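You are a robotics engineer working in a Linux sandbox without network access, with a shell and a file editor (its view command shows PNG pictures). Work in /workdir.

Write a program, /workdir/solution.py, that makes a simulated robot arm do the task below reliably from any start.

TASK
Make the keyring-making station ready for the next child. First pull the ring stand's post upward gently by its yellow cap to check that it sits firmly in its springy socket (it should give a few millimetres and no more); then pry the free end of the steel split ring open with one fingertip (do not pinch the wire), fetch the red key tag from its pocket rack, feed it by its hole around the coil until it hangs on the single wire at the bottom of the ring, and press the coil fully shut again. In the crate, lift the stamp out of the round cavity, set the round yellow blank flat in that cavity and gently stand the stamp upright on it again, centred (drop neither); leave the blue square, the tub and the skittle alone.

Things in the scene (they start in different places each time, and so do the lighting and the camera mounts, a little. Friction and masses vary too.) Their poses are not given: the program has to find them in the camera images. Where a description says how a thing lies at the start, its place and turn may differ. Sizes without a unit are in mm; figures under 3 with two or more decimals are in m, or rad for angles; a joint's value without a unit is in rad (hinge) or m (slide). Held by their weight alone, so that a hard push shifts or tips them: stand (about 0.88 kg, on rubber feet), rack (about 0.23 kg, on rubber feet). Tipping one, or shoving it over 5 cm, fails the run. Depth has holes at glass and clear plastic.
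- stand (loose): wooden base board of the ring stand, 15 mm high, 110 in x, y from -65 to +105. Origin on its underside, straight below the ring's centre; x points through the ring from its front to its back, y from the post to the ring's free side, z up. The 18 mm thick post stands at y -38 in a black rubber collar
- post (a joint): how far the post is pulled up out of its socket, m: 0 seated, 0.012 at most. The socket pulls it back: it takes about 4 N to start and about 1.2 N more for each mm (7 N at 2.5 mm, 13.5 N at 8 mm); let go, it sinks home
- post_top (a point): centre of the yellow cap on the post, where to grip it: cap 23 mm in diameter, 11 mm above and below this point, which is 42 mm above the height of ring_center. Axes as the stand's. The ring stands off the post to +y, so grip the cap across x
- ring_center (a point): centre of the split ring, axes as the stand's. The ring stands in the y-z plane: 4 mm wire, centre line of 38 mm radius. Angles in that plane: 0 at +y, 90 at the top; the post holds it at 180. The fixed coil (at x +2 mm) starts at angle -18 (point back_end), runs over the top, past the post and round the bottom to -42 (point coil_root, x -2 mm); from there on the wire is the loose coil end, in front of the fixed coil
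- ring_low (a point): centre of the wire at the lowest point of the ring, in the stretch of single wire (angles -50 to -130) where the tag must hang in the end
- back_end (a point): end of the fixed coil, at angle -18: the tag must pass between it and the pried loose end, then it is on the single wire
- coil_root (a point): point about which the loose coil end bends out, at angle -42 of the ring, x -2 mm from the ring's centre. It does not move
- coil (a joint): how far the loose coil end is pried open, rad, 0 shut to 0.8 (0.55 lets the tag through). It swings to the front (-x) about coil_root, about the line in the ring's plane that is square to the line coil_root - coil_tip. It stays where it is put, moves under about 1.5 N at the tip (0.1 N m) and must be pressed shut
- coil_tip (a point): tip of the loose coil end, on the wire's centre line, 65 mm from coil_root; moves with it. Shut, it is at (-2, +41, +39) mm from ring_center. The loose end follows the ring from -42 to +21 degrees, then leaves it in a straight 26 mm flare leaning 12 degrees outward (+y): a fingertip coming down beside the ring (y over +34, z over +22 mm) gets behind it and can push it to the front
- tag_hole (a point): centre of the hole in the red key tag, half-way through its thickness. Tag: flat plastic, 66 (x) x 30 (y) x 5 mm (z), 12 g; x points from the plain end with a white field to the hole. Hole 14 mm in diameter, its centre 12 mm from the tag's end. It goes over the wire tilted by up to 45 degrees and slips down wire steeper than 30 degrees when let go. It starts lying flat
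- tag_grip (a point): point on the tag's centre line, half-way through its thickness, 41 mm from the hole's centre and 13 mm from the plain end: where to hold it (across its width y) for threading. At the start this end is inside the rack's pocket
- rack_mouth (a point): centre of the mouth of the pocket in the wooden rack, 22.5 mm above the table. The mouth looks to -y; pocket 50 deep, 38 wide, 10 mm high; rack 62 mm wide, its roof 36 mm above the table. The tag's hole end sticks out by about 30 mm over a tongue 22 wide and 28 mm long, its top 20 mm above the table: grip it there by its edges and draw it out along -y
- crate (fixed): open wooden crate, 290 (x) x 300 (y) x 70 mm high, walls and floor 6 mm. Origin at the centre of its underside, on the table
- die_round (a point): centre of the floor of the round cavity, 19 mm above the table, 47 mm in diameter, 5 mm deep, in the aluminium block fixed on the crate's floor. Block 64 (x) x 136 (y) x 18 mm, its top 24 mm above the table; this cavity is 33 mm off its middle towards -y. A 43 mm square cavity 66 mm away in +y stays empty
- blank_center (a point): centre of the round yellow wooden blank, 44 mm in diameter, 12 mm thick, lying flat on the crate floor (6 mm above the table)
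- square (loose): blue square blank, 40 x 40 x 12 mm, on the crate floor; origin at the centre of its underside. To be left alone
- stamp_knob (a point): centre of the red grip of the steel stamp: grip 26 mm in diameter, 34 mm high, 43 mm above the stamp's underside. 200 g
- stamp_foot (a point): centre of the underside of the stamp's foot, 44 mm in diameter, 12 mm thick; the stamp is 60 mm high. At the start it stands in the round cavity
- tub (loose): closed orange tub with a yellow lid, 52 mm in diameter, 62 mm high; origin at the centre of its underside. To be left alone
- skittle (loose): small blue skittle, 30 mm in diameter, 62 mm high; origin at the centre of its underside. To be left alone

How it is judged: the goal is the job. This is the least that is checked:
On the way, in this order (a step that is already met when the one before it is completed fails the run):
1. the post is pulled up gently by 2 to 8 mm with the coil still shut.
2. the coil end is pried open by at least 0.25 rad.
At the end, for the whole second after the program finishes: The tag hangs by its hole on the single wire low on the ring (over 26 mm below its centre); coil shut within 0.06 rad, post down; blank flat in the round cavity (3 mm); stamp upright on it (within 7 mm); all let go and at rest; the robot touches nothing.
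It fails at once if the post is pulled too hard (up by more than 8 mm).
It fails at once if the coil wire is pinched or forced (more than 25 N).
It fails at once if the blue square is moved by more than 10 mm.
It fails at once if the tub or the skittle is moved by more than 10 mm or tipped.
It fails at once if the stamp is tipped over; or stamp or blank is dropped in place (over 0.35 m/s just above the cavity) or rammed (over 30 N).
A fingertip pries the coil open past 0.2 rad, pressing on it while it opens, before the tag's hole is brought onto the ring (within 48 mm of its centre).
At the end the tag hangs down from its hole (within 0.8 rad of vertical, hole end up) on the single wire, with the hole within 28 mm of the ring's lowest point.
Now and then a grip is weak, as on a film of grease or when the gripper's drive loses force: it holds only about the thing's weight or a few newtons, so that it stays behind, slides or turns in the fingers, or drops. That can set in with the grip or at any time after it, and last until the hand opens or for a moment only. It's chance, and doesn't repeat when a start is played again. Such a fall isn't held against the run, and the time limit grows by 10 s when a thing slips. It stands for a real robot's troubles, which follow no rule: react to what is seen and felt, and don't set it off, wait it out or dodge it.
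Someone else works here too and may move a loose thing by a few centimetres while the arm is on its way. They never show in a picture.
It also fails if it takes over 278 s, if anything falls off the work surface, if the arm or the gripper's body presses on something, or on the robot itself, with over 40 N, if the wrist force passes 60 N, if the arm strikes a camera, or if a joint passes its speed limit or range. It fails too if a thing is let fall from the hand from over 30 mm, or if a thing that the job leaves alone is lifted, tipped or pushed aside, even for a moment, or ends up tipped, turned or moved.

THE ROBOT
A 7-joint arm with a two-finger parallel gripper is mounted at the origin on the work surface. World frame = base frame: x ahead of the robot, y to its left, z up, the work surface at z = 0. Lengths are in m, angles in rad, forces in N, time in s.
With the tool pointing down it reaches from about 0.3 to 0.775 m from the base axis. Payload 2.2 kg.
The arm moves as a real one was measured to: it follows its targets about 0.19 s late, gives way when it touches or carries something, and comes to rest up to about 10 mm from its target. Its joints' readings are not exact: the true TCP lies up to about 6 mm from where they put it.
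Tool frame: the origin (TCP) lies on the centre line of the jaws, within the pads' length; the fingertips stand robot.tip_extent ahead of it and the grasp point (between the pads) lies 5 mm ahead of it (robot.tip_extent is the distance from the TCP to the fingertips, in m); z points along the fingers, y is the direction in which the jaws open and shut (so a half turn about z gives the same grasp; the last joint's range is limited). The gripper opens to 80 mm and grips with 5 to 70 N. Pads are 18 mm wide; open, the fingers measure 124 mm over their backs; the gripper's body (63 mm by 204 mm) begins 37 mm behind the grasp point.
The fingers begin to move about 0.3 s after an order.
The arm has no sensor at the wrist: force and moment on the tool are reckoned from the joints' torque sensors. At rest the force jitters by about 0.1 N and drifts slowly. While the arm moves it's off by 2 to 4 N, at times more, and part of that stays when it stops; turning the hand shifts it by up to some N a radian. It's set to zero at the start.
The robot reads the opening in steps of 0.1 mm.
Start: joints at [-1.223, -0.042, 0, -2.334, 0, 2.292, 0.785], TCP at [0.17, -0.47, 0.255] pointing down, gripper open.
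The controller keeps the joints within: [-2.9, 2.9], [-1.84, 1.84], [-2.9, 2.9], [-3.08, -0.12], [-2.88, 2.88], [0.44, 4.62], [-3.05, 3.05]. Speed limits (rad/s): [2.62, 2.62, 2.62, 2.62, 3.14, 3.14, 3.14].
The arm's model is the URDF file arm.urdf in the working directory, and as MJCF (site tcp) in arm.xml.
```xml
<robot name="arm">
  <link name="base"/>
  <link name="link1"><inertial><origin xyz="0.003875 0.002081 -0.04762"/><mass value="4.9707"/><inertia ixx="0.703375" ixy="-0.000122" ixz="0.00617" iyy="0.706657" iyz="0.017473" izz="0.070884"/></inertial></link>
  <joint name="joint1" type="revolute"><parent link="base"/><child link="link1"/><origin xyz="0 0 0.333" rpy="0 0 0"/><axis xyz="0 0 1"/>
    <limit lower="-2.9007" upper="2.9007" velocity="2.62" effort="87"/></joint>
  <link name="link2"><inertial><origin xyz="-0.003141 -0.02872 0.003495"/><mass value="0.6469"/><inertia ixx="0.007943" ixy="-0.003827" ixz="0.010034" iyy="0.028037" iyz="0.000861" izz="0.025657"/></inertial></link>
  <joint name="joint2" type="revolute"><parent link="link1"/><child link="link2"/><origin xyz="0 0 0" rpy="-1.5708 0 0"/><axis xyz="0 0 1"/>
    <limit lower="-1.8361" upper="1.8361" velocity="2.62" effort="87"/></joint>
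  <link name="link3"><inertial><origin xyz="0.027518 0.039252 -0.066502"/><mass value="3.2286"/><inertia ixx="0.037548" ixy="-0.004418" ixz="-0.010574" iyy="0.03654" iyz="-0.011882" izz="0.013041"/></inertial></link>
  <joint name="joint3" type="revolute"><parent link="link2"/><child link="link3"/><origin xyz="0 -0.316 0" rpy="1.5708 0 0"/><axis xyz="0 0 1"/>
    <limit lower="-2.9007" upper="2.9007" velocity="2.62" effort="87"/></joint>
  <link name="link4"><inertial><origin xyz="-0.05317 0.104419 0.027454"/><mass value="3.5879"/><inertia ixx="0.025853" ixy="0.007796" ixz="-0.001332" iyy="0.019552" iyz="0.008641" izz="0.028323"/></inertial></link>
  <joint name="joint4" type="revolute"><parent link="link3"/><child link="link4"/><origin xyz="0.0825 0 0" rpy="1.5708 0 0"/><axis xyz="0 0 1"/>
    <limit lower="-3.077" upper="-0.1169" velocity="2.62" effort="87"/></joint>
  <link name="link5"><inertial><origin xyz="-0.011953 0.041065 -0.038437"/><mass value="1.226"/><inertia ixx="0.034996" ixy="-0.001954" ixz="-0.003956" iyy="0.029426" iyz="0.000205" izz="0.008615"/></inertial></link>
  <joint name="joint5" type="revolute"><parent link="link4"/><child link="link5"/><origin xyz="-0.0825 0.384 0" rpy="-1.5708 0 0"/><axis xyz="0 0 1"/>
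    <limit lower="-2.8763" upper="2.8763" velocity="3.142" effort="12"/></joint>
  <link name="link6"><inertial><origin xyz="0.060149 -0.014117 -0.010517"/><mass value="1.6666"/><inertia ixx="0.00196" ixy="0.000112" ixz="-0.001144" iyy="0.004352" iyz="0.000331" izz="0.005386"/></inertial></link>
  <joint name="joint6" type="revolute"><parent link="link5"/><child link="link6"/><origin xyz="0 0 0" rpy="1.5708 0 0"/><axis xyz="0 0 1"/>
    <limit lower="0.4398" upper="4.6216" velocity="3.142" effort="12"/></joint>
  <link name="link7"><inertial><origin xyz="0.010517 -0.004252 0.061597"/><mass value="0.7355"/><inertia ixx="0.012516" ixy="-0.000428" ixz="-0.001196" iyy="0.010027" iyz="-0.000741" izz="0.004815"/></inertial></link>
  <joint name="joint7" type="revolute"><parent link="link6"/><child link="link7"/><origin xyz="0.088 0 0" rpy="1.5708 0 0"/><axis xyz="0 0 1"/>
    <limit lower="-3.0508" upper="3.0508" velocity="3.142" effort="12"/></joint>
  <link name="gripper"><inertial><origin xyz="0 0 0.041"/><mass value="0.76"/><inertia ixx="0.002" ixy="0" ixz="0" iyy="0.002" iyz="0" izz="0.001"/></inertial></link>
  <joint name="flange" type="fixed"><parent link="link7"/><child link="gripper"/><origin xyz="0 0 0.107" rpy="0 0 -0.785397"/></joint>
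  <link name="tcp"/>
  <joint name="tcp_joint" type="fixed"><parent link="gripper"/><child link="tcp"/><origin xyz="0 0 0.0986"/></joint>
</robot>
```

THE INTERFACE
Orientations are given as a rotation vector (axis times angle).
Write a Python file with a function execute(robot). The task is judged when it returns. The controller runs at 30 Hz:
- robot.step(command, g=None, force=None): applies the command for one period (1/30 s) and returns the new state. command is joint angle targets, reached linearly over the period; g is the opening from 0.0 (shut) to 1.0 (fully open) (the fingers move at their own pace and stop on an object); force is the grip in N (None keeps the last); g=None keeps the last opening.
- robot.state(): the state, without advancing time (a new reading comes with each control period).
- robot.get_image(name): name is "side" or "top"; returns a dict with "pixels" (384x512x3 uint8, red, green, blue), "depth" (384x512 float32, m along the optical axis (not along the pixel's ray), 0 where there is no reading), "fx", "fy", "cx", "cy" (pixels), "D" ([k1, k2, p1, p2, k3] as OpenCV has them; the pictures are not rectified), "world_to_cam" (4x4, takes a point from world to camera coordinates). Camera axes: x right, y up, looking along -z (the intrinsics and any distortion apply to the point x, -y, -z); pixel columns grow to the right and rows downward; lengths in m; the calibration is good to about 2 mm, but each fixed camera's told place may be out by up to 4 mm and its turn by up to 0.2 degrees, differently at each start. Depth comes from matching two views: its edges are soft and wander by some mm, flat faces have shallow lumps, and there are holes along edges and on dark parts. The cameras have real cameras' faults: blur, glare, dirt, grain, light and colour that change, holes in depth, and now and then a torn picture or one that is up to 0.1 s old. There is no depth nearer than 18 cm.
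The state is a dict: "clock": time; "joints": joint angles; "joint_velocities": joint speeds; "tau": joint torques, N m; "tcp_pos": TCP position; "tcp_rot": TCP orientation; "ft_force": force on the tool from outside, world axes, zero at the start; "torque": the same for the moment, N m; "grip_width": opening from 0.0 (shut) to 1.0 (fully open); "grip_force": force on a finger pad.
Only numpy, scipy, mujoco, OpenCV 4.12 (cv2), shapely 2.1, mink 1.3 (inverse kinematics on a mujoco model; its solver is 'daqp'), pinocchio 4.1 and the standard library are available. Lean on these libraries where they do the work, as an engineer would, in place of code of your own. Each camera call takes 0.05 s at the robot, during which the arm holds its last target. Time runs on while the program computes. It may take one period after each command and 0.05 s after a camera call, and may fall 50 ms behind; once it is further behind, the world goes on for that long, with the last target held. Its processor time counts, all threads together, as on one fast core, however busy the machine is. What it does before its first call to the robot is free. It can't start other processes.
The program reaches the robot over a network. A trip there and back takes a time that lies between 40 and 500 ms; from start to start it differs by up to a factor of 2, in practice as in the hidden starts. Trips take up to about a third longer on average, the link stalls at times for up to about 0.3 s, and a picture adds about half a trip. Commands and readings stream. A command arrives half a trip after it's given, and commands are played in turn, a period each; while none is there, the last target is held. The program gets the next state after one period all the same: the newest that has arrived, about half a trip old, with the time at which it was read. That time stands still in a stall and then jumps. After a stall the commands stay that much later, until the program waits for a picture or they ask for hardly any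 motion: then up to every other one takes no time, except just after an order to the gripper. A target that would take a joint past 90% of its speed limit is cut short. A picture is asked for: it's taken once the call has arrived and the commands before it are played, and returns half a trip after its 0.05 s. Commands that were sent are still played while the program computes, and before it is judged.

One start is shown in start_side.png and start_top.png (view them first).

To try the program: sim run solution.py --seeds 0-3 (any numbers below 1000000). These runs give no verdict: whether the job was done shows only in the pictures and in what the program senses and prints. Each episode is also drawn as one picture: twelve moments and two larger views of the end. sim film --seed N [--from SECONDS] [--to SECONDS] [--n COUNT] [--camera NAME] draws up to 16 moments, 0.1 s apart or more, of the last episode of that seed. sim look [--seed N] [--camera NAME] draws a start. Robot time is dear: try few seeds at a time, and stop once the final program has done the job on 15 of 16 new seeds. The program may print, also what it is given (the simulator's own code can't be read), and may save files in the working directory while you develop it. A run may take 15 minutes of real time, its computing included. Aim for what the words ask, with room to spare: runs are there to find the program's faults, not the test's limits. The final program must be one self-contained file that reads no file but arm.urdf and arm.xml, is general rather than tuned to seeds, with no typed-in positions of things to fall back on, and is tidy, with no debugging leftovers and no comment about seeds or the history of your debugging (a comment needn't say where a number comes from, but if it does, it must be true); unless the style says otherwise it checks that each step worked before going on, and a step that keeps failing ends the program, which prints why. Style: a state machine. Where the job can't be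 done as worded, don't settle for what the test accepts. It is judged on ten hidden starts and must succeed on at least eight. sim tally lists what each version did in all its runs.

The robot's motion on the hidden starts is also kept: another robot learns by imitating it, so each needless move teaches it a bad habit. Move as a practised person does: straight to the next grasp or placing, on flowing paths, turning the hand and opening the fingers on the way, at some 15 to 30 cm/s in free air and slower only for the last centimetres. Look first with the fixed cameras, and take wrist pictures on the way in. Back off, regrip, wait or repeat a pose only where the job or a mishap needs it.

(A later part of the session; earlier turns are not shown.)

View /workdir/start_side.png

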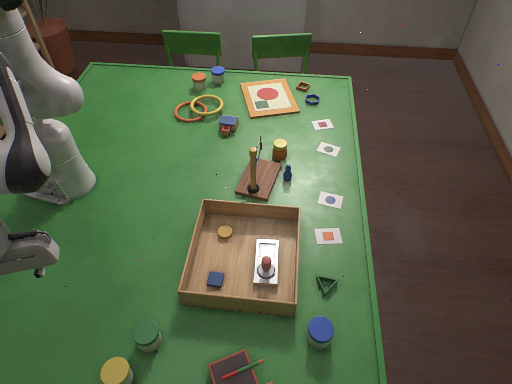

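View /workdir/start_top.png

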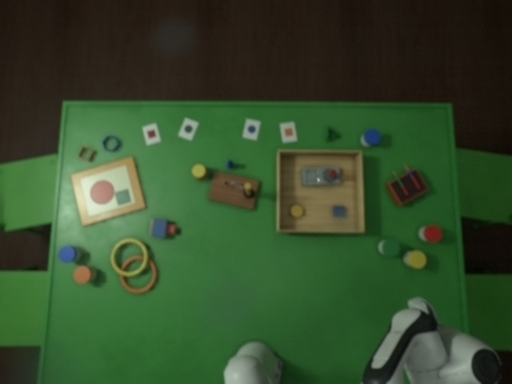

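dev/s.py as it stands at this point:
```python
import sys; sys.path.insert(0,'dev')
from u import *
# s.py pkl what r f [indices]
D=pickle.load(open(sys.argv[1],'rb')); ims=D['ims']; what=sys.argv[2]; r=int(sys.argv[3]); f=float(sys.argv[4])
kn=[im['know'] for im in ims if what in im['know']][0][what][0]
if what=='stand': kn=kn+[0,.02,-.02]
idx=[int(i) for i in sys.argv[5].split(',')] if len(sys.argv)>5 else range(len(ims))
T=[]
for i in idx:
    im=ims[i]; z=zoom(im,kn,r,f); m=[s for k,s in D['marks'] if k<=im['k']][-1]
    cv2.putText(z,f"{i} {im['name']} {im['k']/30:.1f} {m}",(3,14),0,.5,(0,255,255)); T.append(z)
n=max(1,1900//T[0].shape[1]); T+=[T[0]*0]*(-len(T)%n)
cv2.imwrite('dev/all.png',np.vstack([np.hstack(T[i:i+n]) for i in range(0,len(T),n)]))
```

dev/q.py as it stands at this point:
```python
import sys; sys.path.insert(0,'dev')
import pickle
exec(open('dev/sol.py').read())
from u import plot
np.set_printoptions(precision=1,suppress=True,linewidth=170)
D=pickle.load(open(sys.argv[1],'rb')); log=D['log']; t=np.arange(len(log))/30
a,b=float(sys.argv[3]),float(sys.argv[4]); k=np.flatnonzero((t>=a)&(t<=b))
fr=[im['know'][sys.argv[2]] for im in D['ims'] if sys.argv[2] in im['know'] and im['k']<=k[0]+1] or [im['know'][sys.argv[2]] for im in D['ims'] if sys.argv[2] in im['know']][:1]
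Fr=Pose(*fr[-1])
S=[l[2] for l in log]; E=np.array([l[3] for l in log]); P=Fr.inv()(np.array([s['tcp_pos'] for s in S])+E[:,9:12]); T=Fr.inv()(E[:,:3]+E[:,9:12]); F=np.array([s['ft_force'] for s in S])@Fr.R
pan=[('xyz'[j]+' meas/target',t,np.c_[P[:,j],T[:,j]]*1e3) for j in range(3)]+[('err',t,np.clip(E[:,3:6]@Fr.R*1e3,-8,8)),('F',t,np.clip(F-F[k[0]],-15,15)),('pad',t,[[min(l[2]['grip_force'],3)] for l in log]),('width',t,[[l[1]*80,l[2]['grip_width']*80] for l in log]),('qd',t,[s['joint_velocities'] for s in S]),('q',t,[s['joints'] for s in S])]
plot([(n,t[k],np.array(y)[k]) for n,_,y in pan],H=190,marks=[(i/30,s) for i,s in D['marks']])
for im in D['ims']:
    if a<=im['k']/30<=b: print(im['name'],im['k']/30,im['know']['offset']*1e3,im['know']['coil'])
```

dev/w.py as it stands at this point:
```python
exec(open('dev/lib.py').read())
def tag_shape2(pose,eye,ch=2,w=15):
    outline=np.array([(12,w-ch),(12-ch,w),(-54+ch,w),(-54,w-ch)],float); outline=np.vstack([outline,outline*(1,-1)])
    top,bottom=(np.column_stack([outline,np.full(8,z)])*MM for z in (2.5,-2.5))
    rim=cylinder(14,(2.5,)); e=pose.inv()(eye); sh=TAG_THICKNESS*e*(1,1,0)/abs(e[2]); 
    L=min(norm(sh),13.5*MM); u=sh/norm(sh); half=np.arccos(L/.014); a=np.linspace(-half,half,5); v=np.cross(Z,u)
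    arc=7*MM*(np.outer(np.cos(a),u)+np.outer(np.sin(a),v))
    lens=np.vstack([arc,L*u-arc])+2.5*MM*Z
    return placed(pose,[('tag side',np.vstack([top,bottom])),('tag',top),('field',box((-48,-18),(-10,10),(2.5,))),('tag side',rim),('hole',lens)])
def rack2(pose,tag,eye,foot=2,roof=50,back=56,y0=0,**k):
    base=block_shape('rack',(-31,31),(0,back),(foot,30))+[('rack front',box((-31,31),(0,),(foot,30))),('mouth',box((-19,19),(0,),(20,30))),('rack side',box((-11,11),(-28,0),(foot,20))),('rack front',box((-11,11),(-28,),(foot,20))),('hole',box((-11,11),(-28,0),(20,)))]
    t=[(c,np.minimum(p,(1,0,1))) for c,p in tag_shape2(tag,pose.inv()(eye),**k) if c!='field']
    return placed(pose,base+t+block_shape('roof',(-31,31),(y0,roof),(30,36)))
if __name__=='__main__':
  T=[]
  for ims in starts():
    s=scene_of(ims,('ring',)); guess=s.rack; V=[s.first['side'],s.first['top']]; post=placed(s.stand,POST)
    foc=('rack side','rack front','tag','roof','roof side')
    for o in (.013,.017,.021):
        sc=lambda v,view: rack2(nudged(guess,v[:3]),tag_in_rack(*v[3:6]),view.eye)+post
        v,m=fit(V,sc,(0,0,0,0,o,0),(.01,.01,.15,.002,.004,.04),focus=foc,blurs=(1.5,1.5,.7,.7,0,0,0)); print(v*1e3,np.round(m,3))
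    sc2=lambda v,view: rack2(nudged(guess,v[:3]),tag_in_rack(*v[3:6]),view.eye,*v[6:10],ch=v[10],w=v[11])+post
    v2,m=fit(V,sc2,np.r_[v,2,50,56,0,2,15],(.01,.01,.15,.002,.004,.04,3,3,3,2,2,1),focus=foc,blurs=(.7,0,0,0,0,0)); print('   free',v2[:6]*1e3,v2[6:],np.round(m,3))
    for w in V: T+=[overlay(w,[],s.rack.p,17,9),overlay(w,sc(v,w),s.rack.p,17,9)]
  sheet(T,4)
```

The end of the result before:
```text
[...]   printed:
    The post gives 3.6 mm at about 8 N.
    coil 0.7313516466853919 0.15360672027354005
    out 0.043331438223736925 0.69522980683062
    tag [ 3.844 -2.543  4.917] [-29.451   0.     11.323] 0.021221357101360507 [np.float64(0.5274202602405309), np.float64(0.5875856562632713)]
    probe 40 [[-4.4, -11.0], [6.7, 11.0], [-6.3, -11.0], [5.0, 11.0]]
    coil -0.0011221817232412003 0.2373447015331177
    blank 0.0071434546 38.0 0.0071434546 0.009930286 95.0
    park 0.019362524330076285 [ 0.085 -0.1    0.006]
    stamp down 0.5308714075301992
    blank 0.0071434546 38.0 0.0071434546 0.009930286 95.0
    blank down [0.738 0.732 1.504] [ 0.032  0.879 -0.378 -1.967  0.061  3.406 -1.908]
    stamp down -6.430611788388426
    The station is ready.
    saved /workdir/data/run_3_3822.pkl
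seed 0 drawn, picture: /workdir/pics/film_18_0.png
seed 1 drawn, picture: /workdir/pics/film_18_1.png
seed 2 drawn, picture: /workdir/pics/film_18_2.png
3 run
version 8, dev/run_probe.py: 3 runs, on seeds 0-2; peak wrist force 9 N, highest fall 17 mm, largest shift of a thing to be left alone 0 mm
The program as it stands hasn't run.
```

```bash
cd /workdir; export OMP_NUM_THREADS=1 OPENBLAS_NUM_THREADS=1; python dev/s.py data/run_2_9817.pkl stand 46 4.1 4,5,6,7,8,9,10,11,12,13; cp dev/all.png dev/all2.png;  python dev/q.py data/run_2_9817.pkl stand 18 56
```

View /workdir/dev/all2.png

View /workdir/dev/all.png

```text
side 22.633333333333333 [-1.   4.4 -2.7] 0.7520486606247008
top 22.633333333333333 [-1.   4.4 -2.7] 0.7520486606247008
side 25.8 [-1.   4.4 -2.7] 0.7520486606247008
top 25.8 [-1.   4.4 -2.7] 0.7520486606247008
side 30.566666666666666 [ 2.4 -2.1  0.1] 0.7520486606247008
top 30.566666666666666 [ 2.4 -2.1  0.1] 0.7520486606247008
side 44.96666666666667 [ 2.4 -2.1  0.1] 0.7520486606247008
top 44.96666666666667 [ 2.4 -2.1  0.1] 0.7520486606247008
side 53.5 [ 0.5  6.1 -2.7] 0.7520486606247008
side 55.833333333333336 [ 0.5  6.1 -2.7] -0.011698972405642416
```

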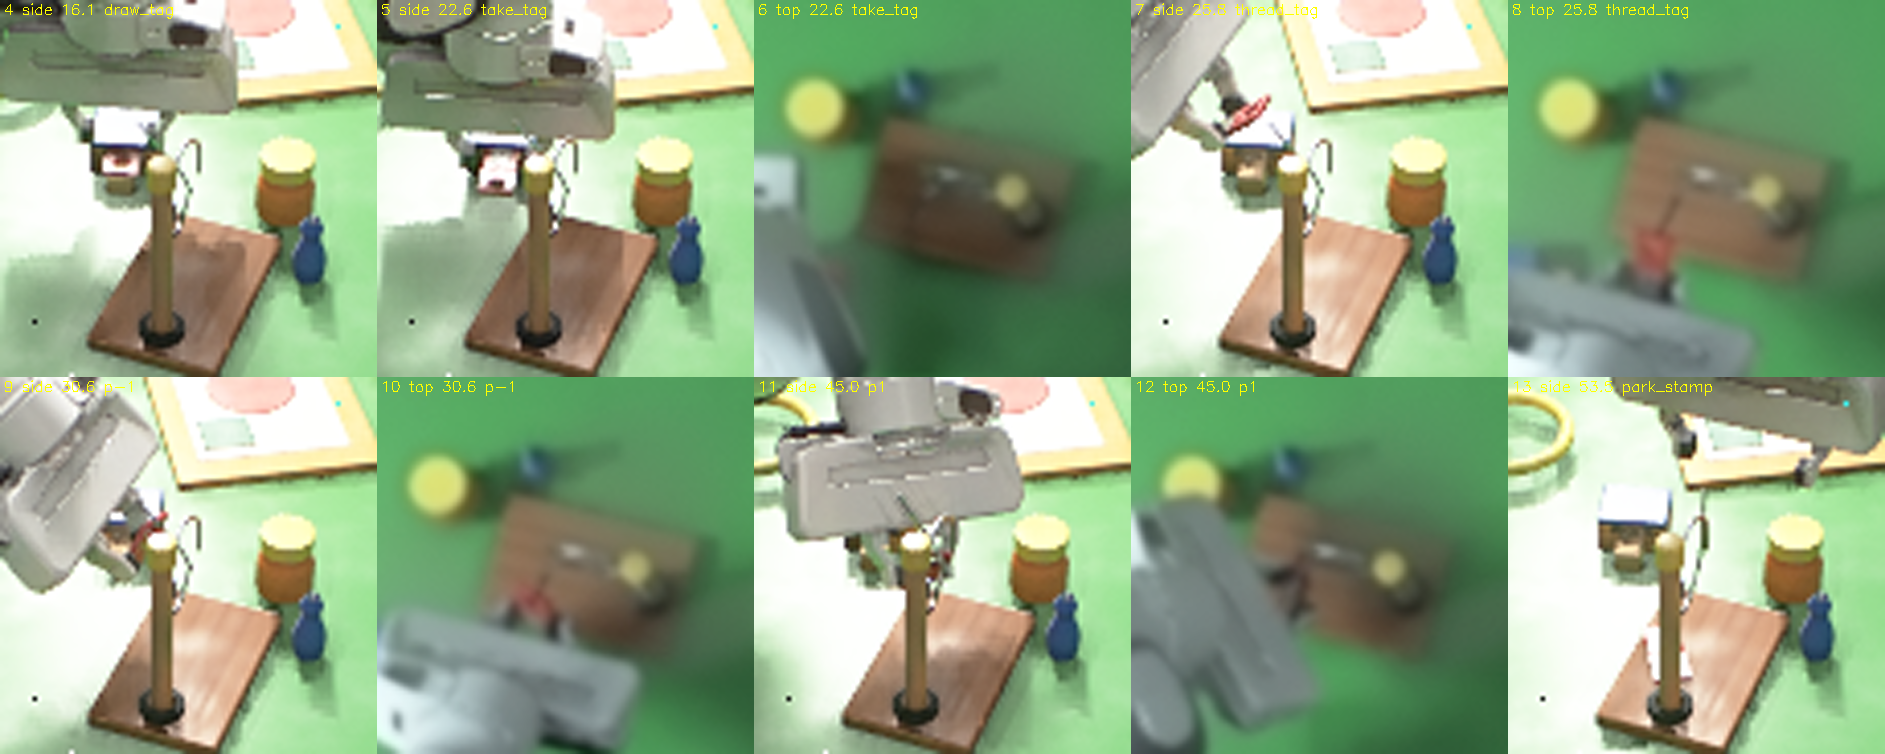

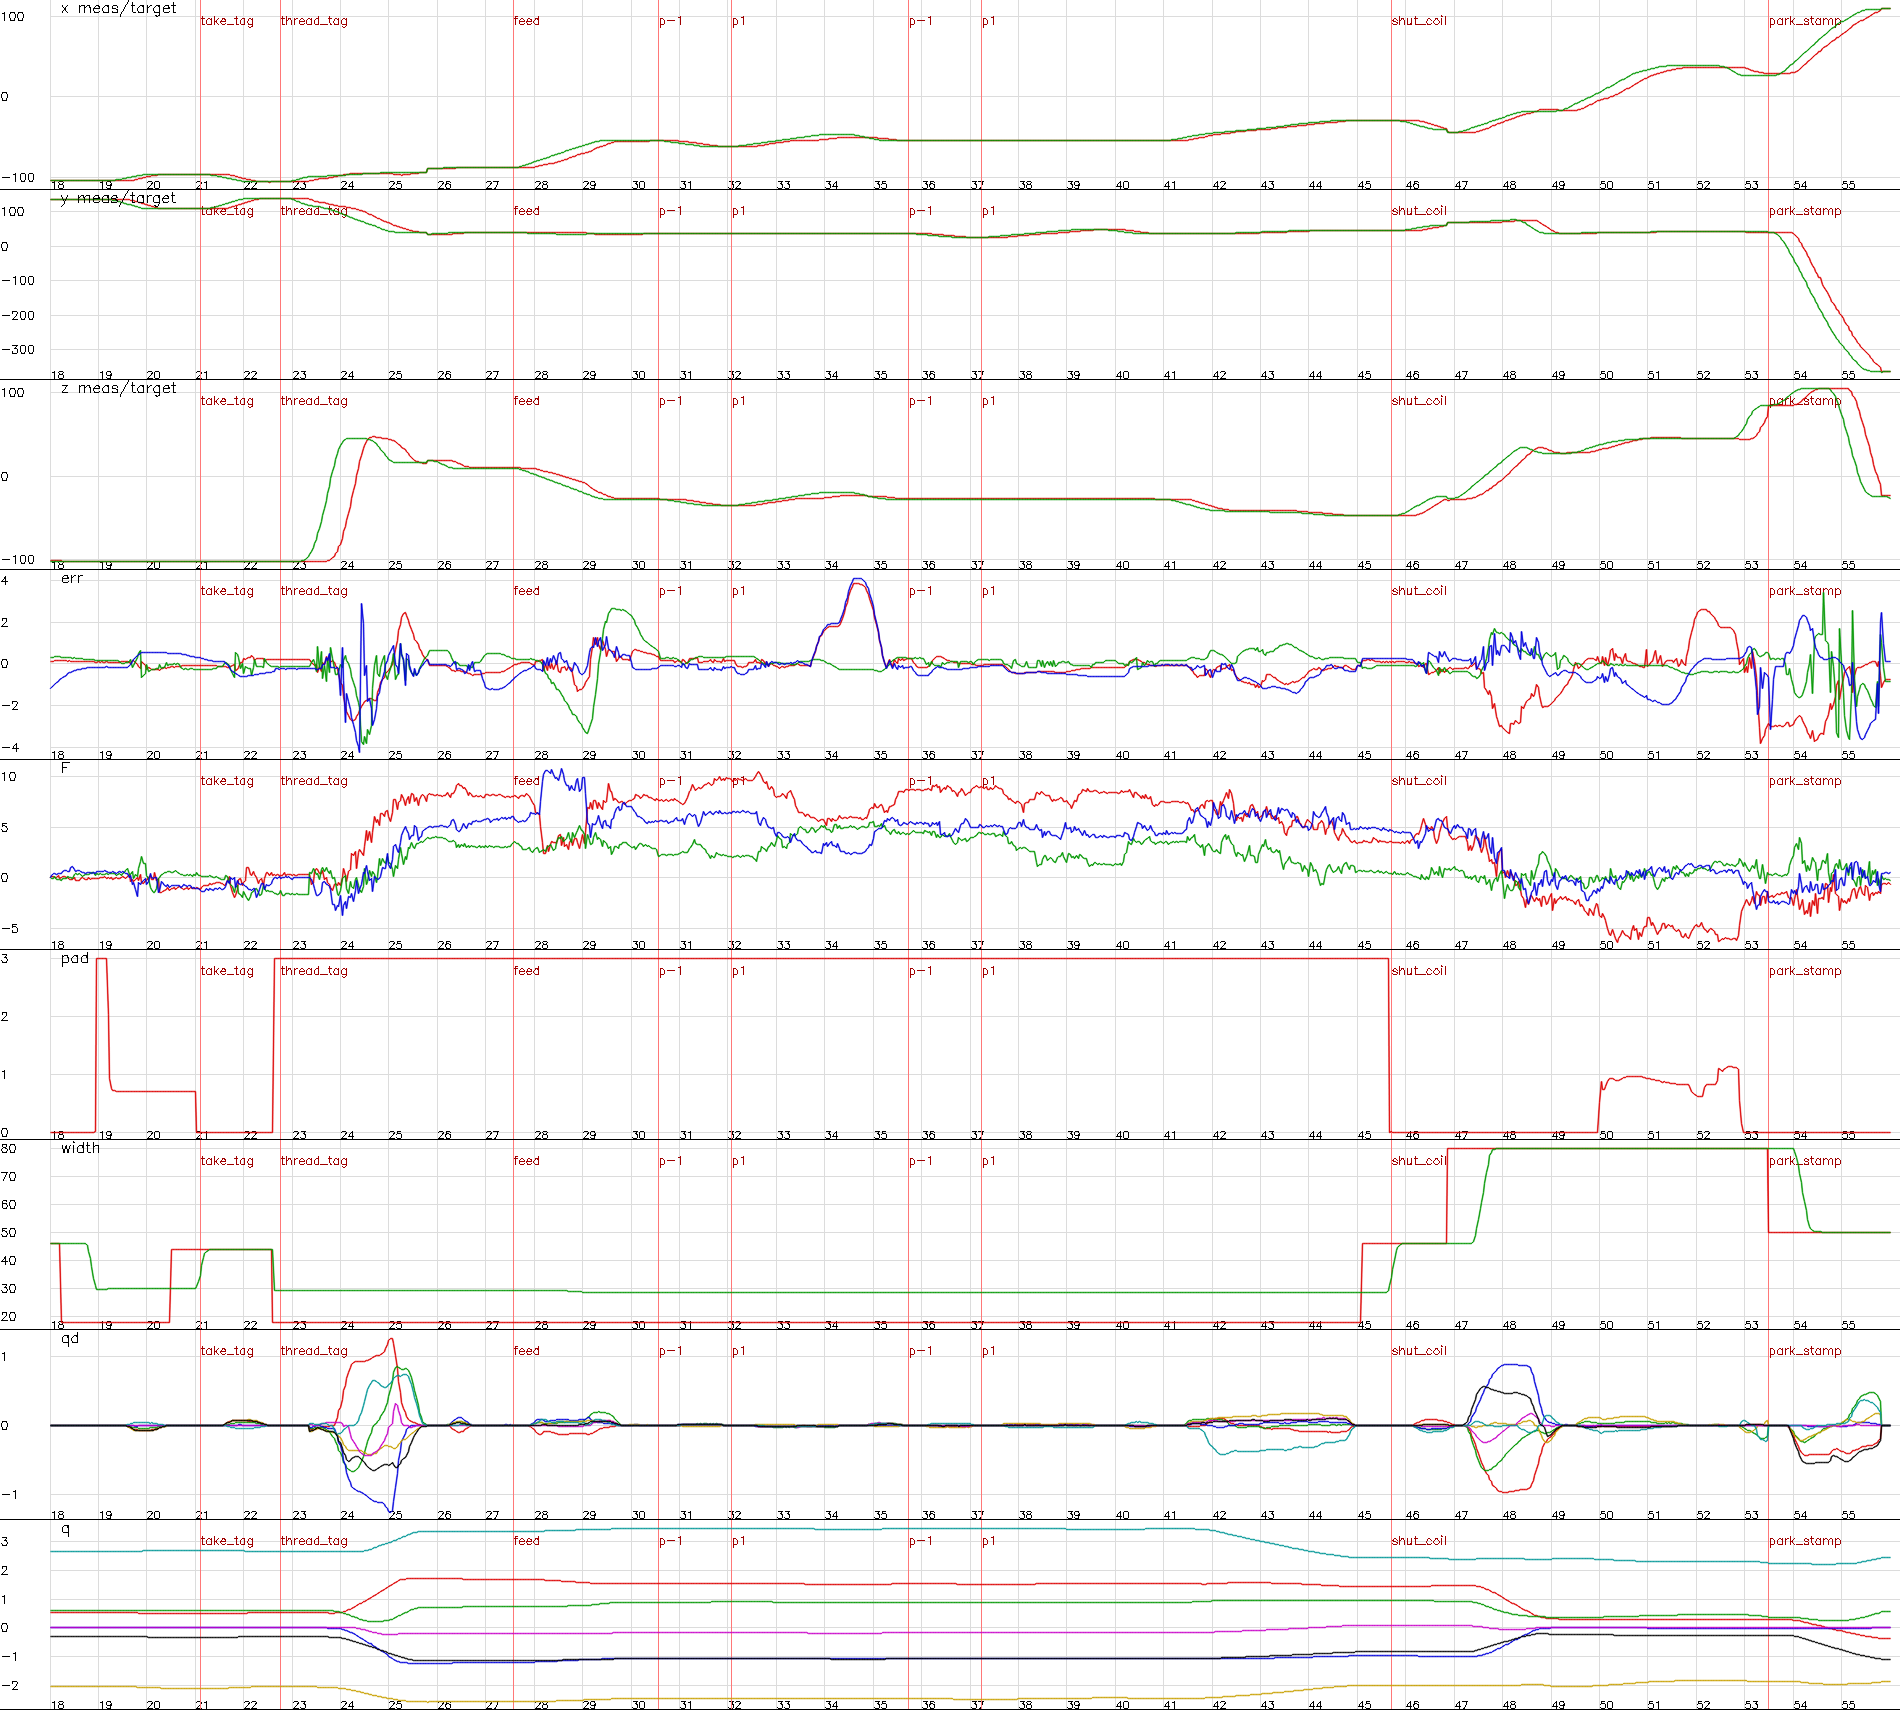

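```bash
cd /workdir; export OMP_NUM_THREADS=1 OPENBLAS_NUM_THREADS=1; cat > dev/w.py <<'E'
exec(open('dev/lib.py').read())
def held(views,tool,grip,stand,coil,width,focus=('tag','tag side','pad'),blurs=(2.2,2.2,1.2,1.2,.5,0,0,0)):
    hand=placed(tool,hand_shape(width)); wire=placed(stand,loose_end_shape(coil))
    near, far = (hand[:2], hand[2:4]) if tool.R[1, 1] > 0 else (hand[2:4], hand[:2])
    def gr(v): return Pose(GRASP*Z,turn(Y,v[3]))@Pose(-GRASP*Z)@grip@Pose(v[4]*X)
    def scene(v,view):
        behind, front = ([], far + near) if view.name == 'top' else (far, near)
        sh=Pose(v[:3]); return wire+placed(sh,behind)+tag_shape(sh@tool@gr(v),view.eye)+placed(sh,front+hand[4:])
    v,m=fit(views,scene,np.zeros(5),(.006,.006,.006,.1,.006),focus=focus,blurs=blurs,backdrop=True)
    return v,m,scene,Pose(v[:3])@tool@gr(v),gr(v)
T=[]
for fn,i,j,tr in (('run_0_9817',5,7,None),('run_2_9817',7,9,None),('run_1_1020',7,9,(1.45,.15)),('run_3_3822',7,9,(1.15,-.65))):
    D=load(f'data/{fn}.pkl'); V=[view_of(D,i),view_of(D,i+1)]; tool=tool_of(D,i); st=know(D,i,'stand'); coil=D['ims'][i]['know']['coil']
    used=tool.moved(D['ims'][j]['know']['offset']-D['ims'][i]['know']['offset'])@know(D,j,'grip')
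    print(fn,'truth',None if tr is None else -np.array(tr))
    for al in (29,33,37):
      grip=Pose(mm(-al,0,10.6),tool_pose((0,0,0),np.pi).R)
      for foc in (('tag','tag side'),('tag','tag side','pad'),('tag','tag side','pad','finger')):
        t=time.process_time(); v,m,sc,tag,g=held(V,tool,grip,st,coil,.029,foc)
        print('  ',al,len(foc),'vs used',used.inv()(tag.p)*1e3,'shift',v[:3]*1e3,'pitch %.3f grip'%v[3],g.p[0]*1e3,np.round(m,2),round(time.process_time()-t,2))
        if al==33 and len(foc)==3:
            for w in V: T+=[overlay(w,[],tag.p-[.015,0,.01],19,12),overlay(w,sc(v,w),tag.p-[.015,0,.01],19,12)]
sheet(T,4)
E
python dev/w.py
```

View /workdir/dev/all.png

```text
run_0_9817 truth None
   29 2 vs used [-3.03 -0.72 -0.61] shift [ 3.57 -7.58  5.27] pitch 0.044 grip -25.692398887915356 [0.38 0.65] 0.12
   29 3 vs used [-3.59 -0.15 -0.72] shift [ 3.71 -7.03  4.56] pitch 0.028 grip -25.622676412030454 [0.37 0.62] 0.12
   29 4 vs used [-2.85 -0.57 -0.55] shift [ 3.53 -7.42  5.14] pitch 0.040 grip -26.01754607577917 [0.47 0.61] 0.13
   33 2 vs used [-2.89  0.64 -0.88] shift [ 2.87 -6.    3.71] pitch 0.036 grip -27.68509011750196 [0.4  0.59] 0.12
   33 3 vs used [-2.33 -0.22 -0.61] shift [ 3.59 -7.07  4.97] pitch 0.037 grip -26.674654148266995 [0.39 0.6 ] 0.12
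   33 4 vs used [-2.69 -0.72 -0.52] shift [ 3.53 -7.57  5.17] pitch 0.038 grip -26.133902594854618 [0.47 0.61] 0.14
   37 2 vs used [-2.77  0.6  -0.87] shift [ 2.77 -6.01  3.63] pitch 0.036 grip -27.922106779327084 [0.4  0.59] 0.12
   37 3 vs used [-2.19 -0.31 -0.57] shift [ 3.42 -7.12  4.79] pitch 0.035 grip -27.057277330372173 [0.39 0.59] 0.12
   37 4 vs used [-1.85 -0.66 -0.43] shift [ 3.6  -7.52  5.3 ] pitch 0.037 grip -26.85082227690317 [0.47 0.6 ] 0.13
run_2_9817 truth None
   29 2 vs used [-9.11  0.    1.07] shift [ 3.78 -6.52  4.66] pitch 0.002 grip -27.47584878946932 [0.43 0.67] 0.12
   29 3 vs used [-9.34  0.07  0.99] shift [ 3.86 -6.48  4.75] pitch 0.005 grip -27.13741792847321 [0.42 0.66] 0.12
   29 4 vs used [-8.81 -0.64  1.22] shift [ 3.81 -7.19  5.18] pitch 0.005 grip -27.272359894101054 [0.47 0.68] 0.13
   33 2 vs used [-9.15  0.13  1.03] shift [ 3.68 -6.36  4.51] pitch 0.002 grip -27.633802824943785 [0.43 0.66] 0.12
   33 3 vs used [-9.27  0.1   0.99] shift [ 3.74 -6.41  4.63] pitch 0.005 grip -27.37995613158519 [0.42 0.66] 0.12
   33 4 vs used [-8.8  -0.63  1.22] shift [ 3.79 -7.18  5.15] pitch 0.005 grip -27.32196046368903 [0.47 0.68] 0.13
   37 2 vs used [-8.97  0.09  1.06] shift [ 3.61 -6.38  4.51] pitch 0.003 grip -27.865472196687012 [0.43 0.66] 0.12
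   37 3 vs used [-8.9  -0.18  1.13] shift [ 3.65 -6.68  4.73] pitch 0.003 grip -27.702824832091576 [0.42 0.66] 0.12
   37 4 vs used [-8.77 -0.47  1.19] shift [ 3.63 -6.97  4.96] pitch 0.006 grip -27.635872474965517 [0.47 0.67] 0.14
run_1_1020 truth [-1.45 -0.15]
   29 2 vs used [-2.48  0.01 -0.58] shift [ 3.95 -0.84  2.91] pitch 0.029 grip -31.189826876900042 [0.63 0.53] 0.12
   29 3 vs used [-2.44  0.09 -0.65] shift [ 4.34 -0.68  2.38] pitch 0.010 grip -31.315810825622425 [0.63 0.52] 0.12
   29 4 vs used [-2.56  0.21 -0.8 ] shift [ 4.86 -0.47  2.63] pitch 0.009 grip -30.63712608928321 [0.69 0.53] 0.13
   33 2 vs used [-2.43 -0.17 -0.5 ] shift [ 3.97 -1.01  3.09] pitch 0.031 grip -31.124750597112982 [0.62 0.54] 0.12
   33 3 vs used [-2.43  0.12 -0.66] shift [ 4.34 -0.65  2.35] pitch 0.010 grip -31.339361602613103 [0.63 0.52] 0.12
   33 4 vs used [-2.54  0.2  -0.79] shift [ 4.85 -0.49  2.62] pitch 0.009 grip -30.659947771662953 [0.69 0.53] 0.13
   37 2 vs used [-2.46 -0.01 -0.58] shift [ 3.95 -0.85  2.96] pitch 0.030 grip -31.18230973664993 [0.63 0.53] 0.12
   37 3 vs used [-2.39  0.15 -0.65] shift [ 4.34 -0.62  2.3 ] pitch 0.008 grip -31.406437241206433 [0.64 0.52] 0.12
   37 4 vs used [-2.54  0.23 -0.8 ] shift [ 4.84 -0.46  2.56] pitch 0.008 grip -30.711185836037984 [0.69 0.53] 0.13
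run_3_3822 truth [-1.15  0.65]
   29 2 vs used [-0.71 -0.15 -0.43] shift [ 4.71 -2.89  5.23] pitch 0.026 grip -27.85075619974178 [0.52 0.59] 0.12
   29 3 vs used [-0.42 -0.58 -0.22] shift [ 4.59 -3.3   5.5 ] pitch 0.026 grip -27.978489082427657 [0.53 0.61] 0.12
   29 4 vs used [-0.3  -0.69 -0.39] shift [ 4.7  -3.44  6.29] pitch 0.050 grip -27.443875718006073 [0.62 0.61] 0.14
   33 2 vs used [-0.71 -0.14 -0.44] shift [ 4.64 -2.86  5.13] pitch 0.025 grip -27.97299272801543 [0.52 0.59] 0.12
   33 3 vs used [-0.43 -0.55 -0.24] shift [ 4.57 -3.26  5.44] pitch 0.026 grip -28.033010535432837 [0.53 0.6 ] 0.12
   33 4 vs used [-0.54 -0.51 -0.33] shift [ 4.62 -3.24  5.7 ] pitch 0.035 grip -27.706248257440357 [0.62 0.61] 0.14
   37 2 vs used [-0.67 -0.14 -0.43] shift [ 4.71 -2.88  5.2 ] pitch 0.026 grip -27.913767783686538 [0.52 0.59] 0.12
   37 3 vs used [-0.41 -0.55 -0.24] shift [ 4.56 -3.27  5.43] pitch 0.026 grip -28.064148609358075 [0.53 0.6 ] 0.12
   37 4 vs used [-0.41 -0.58 -0.39] shift [ 4.64 -3.32  6.03] pitch 0.045 grip -27.579065199906715 [0.62 0.61] 0.14
```

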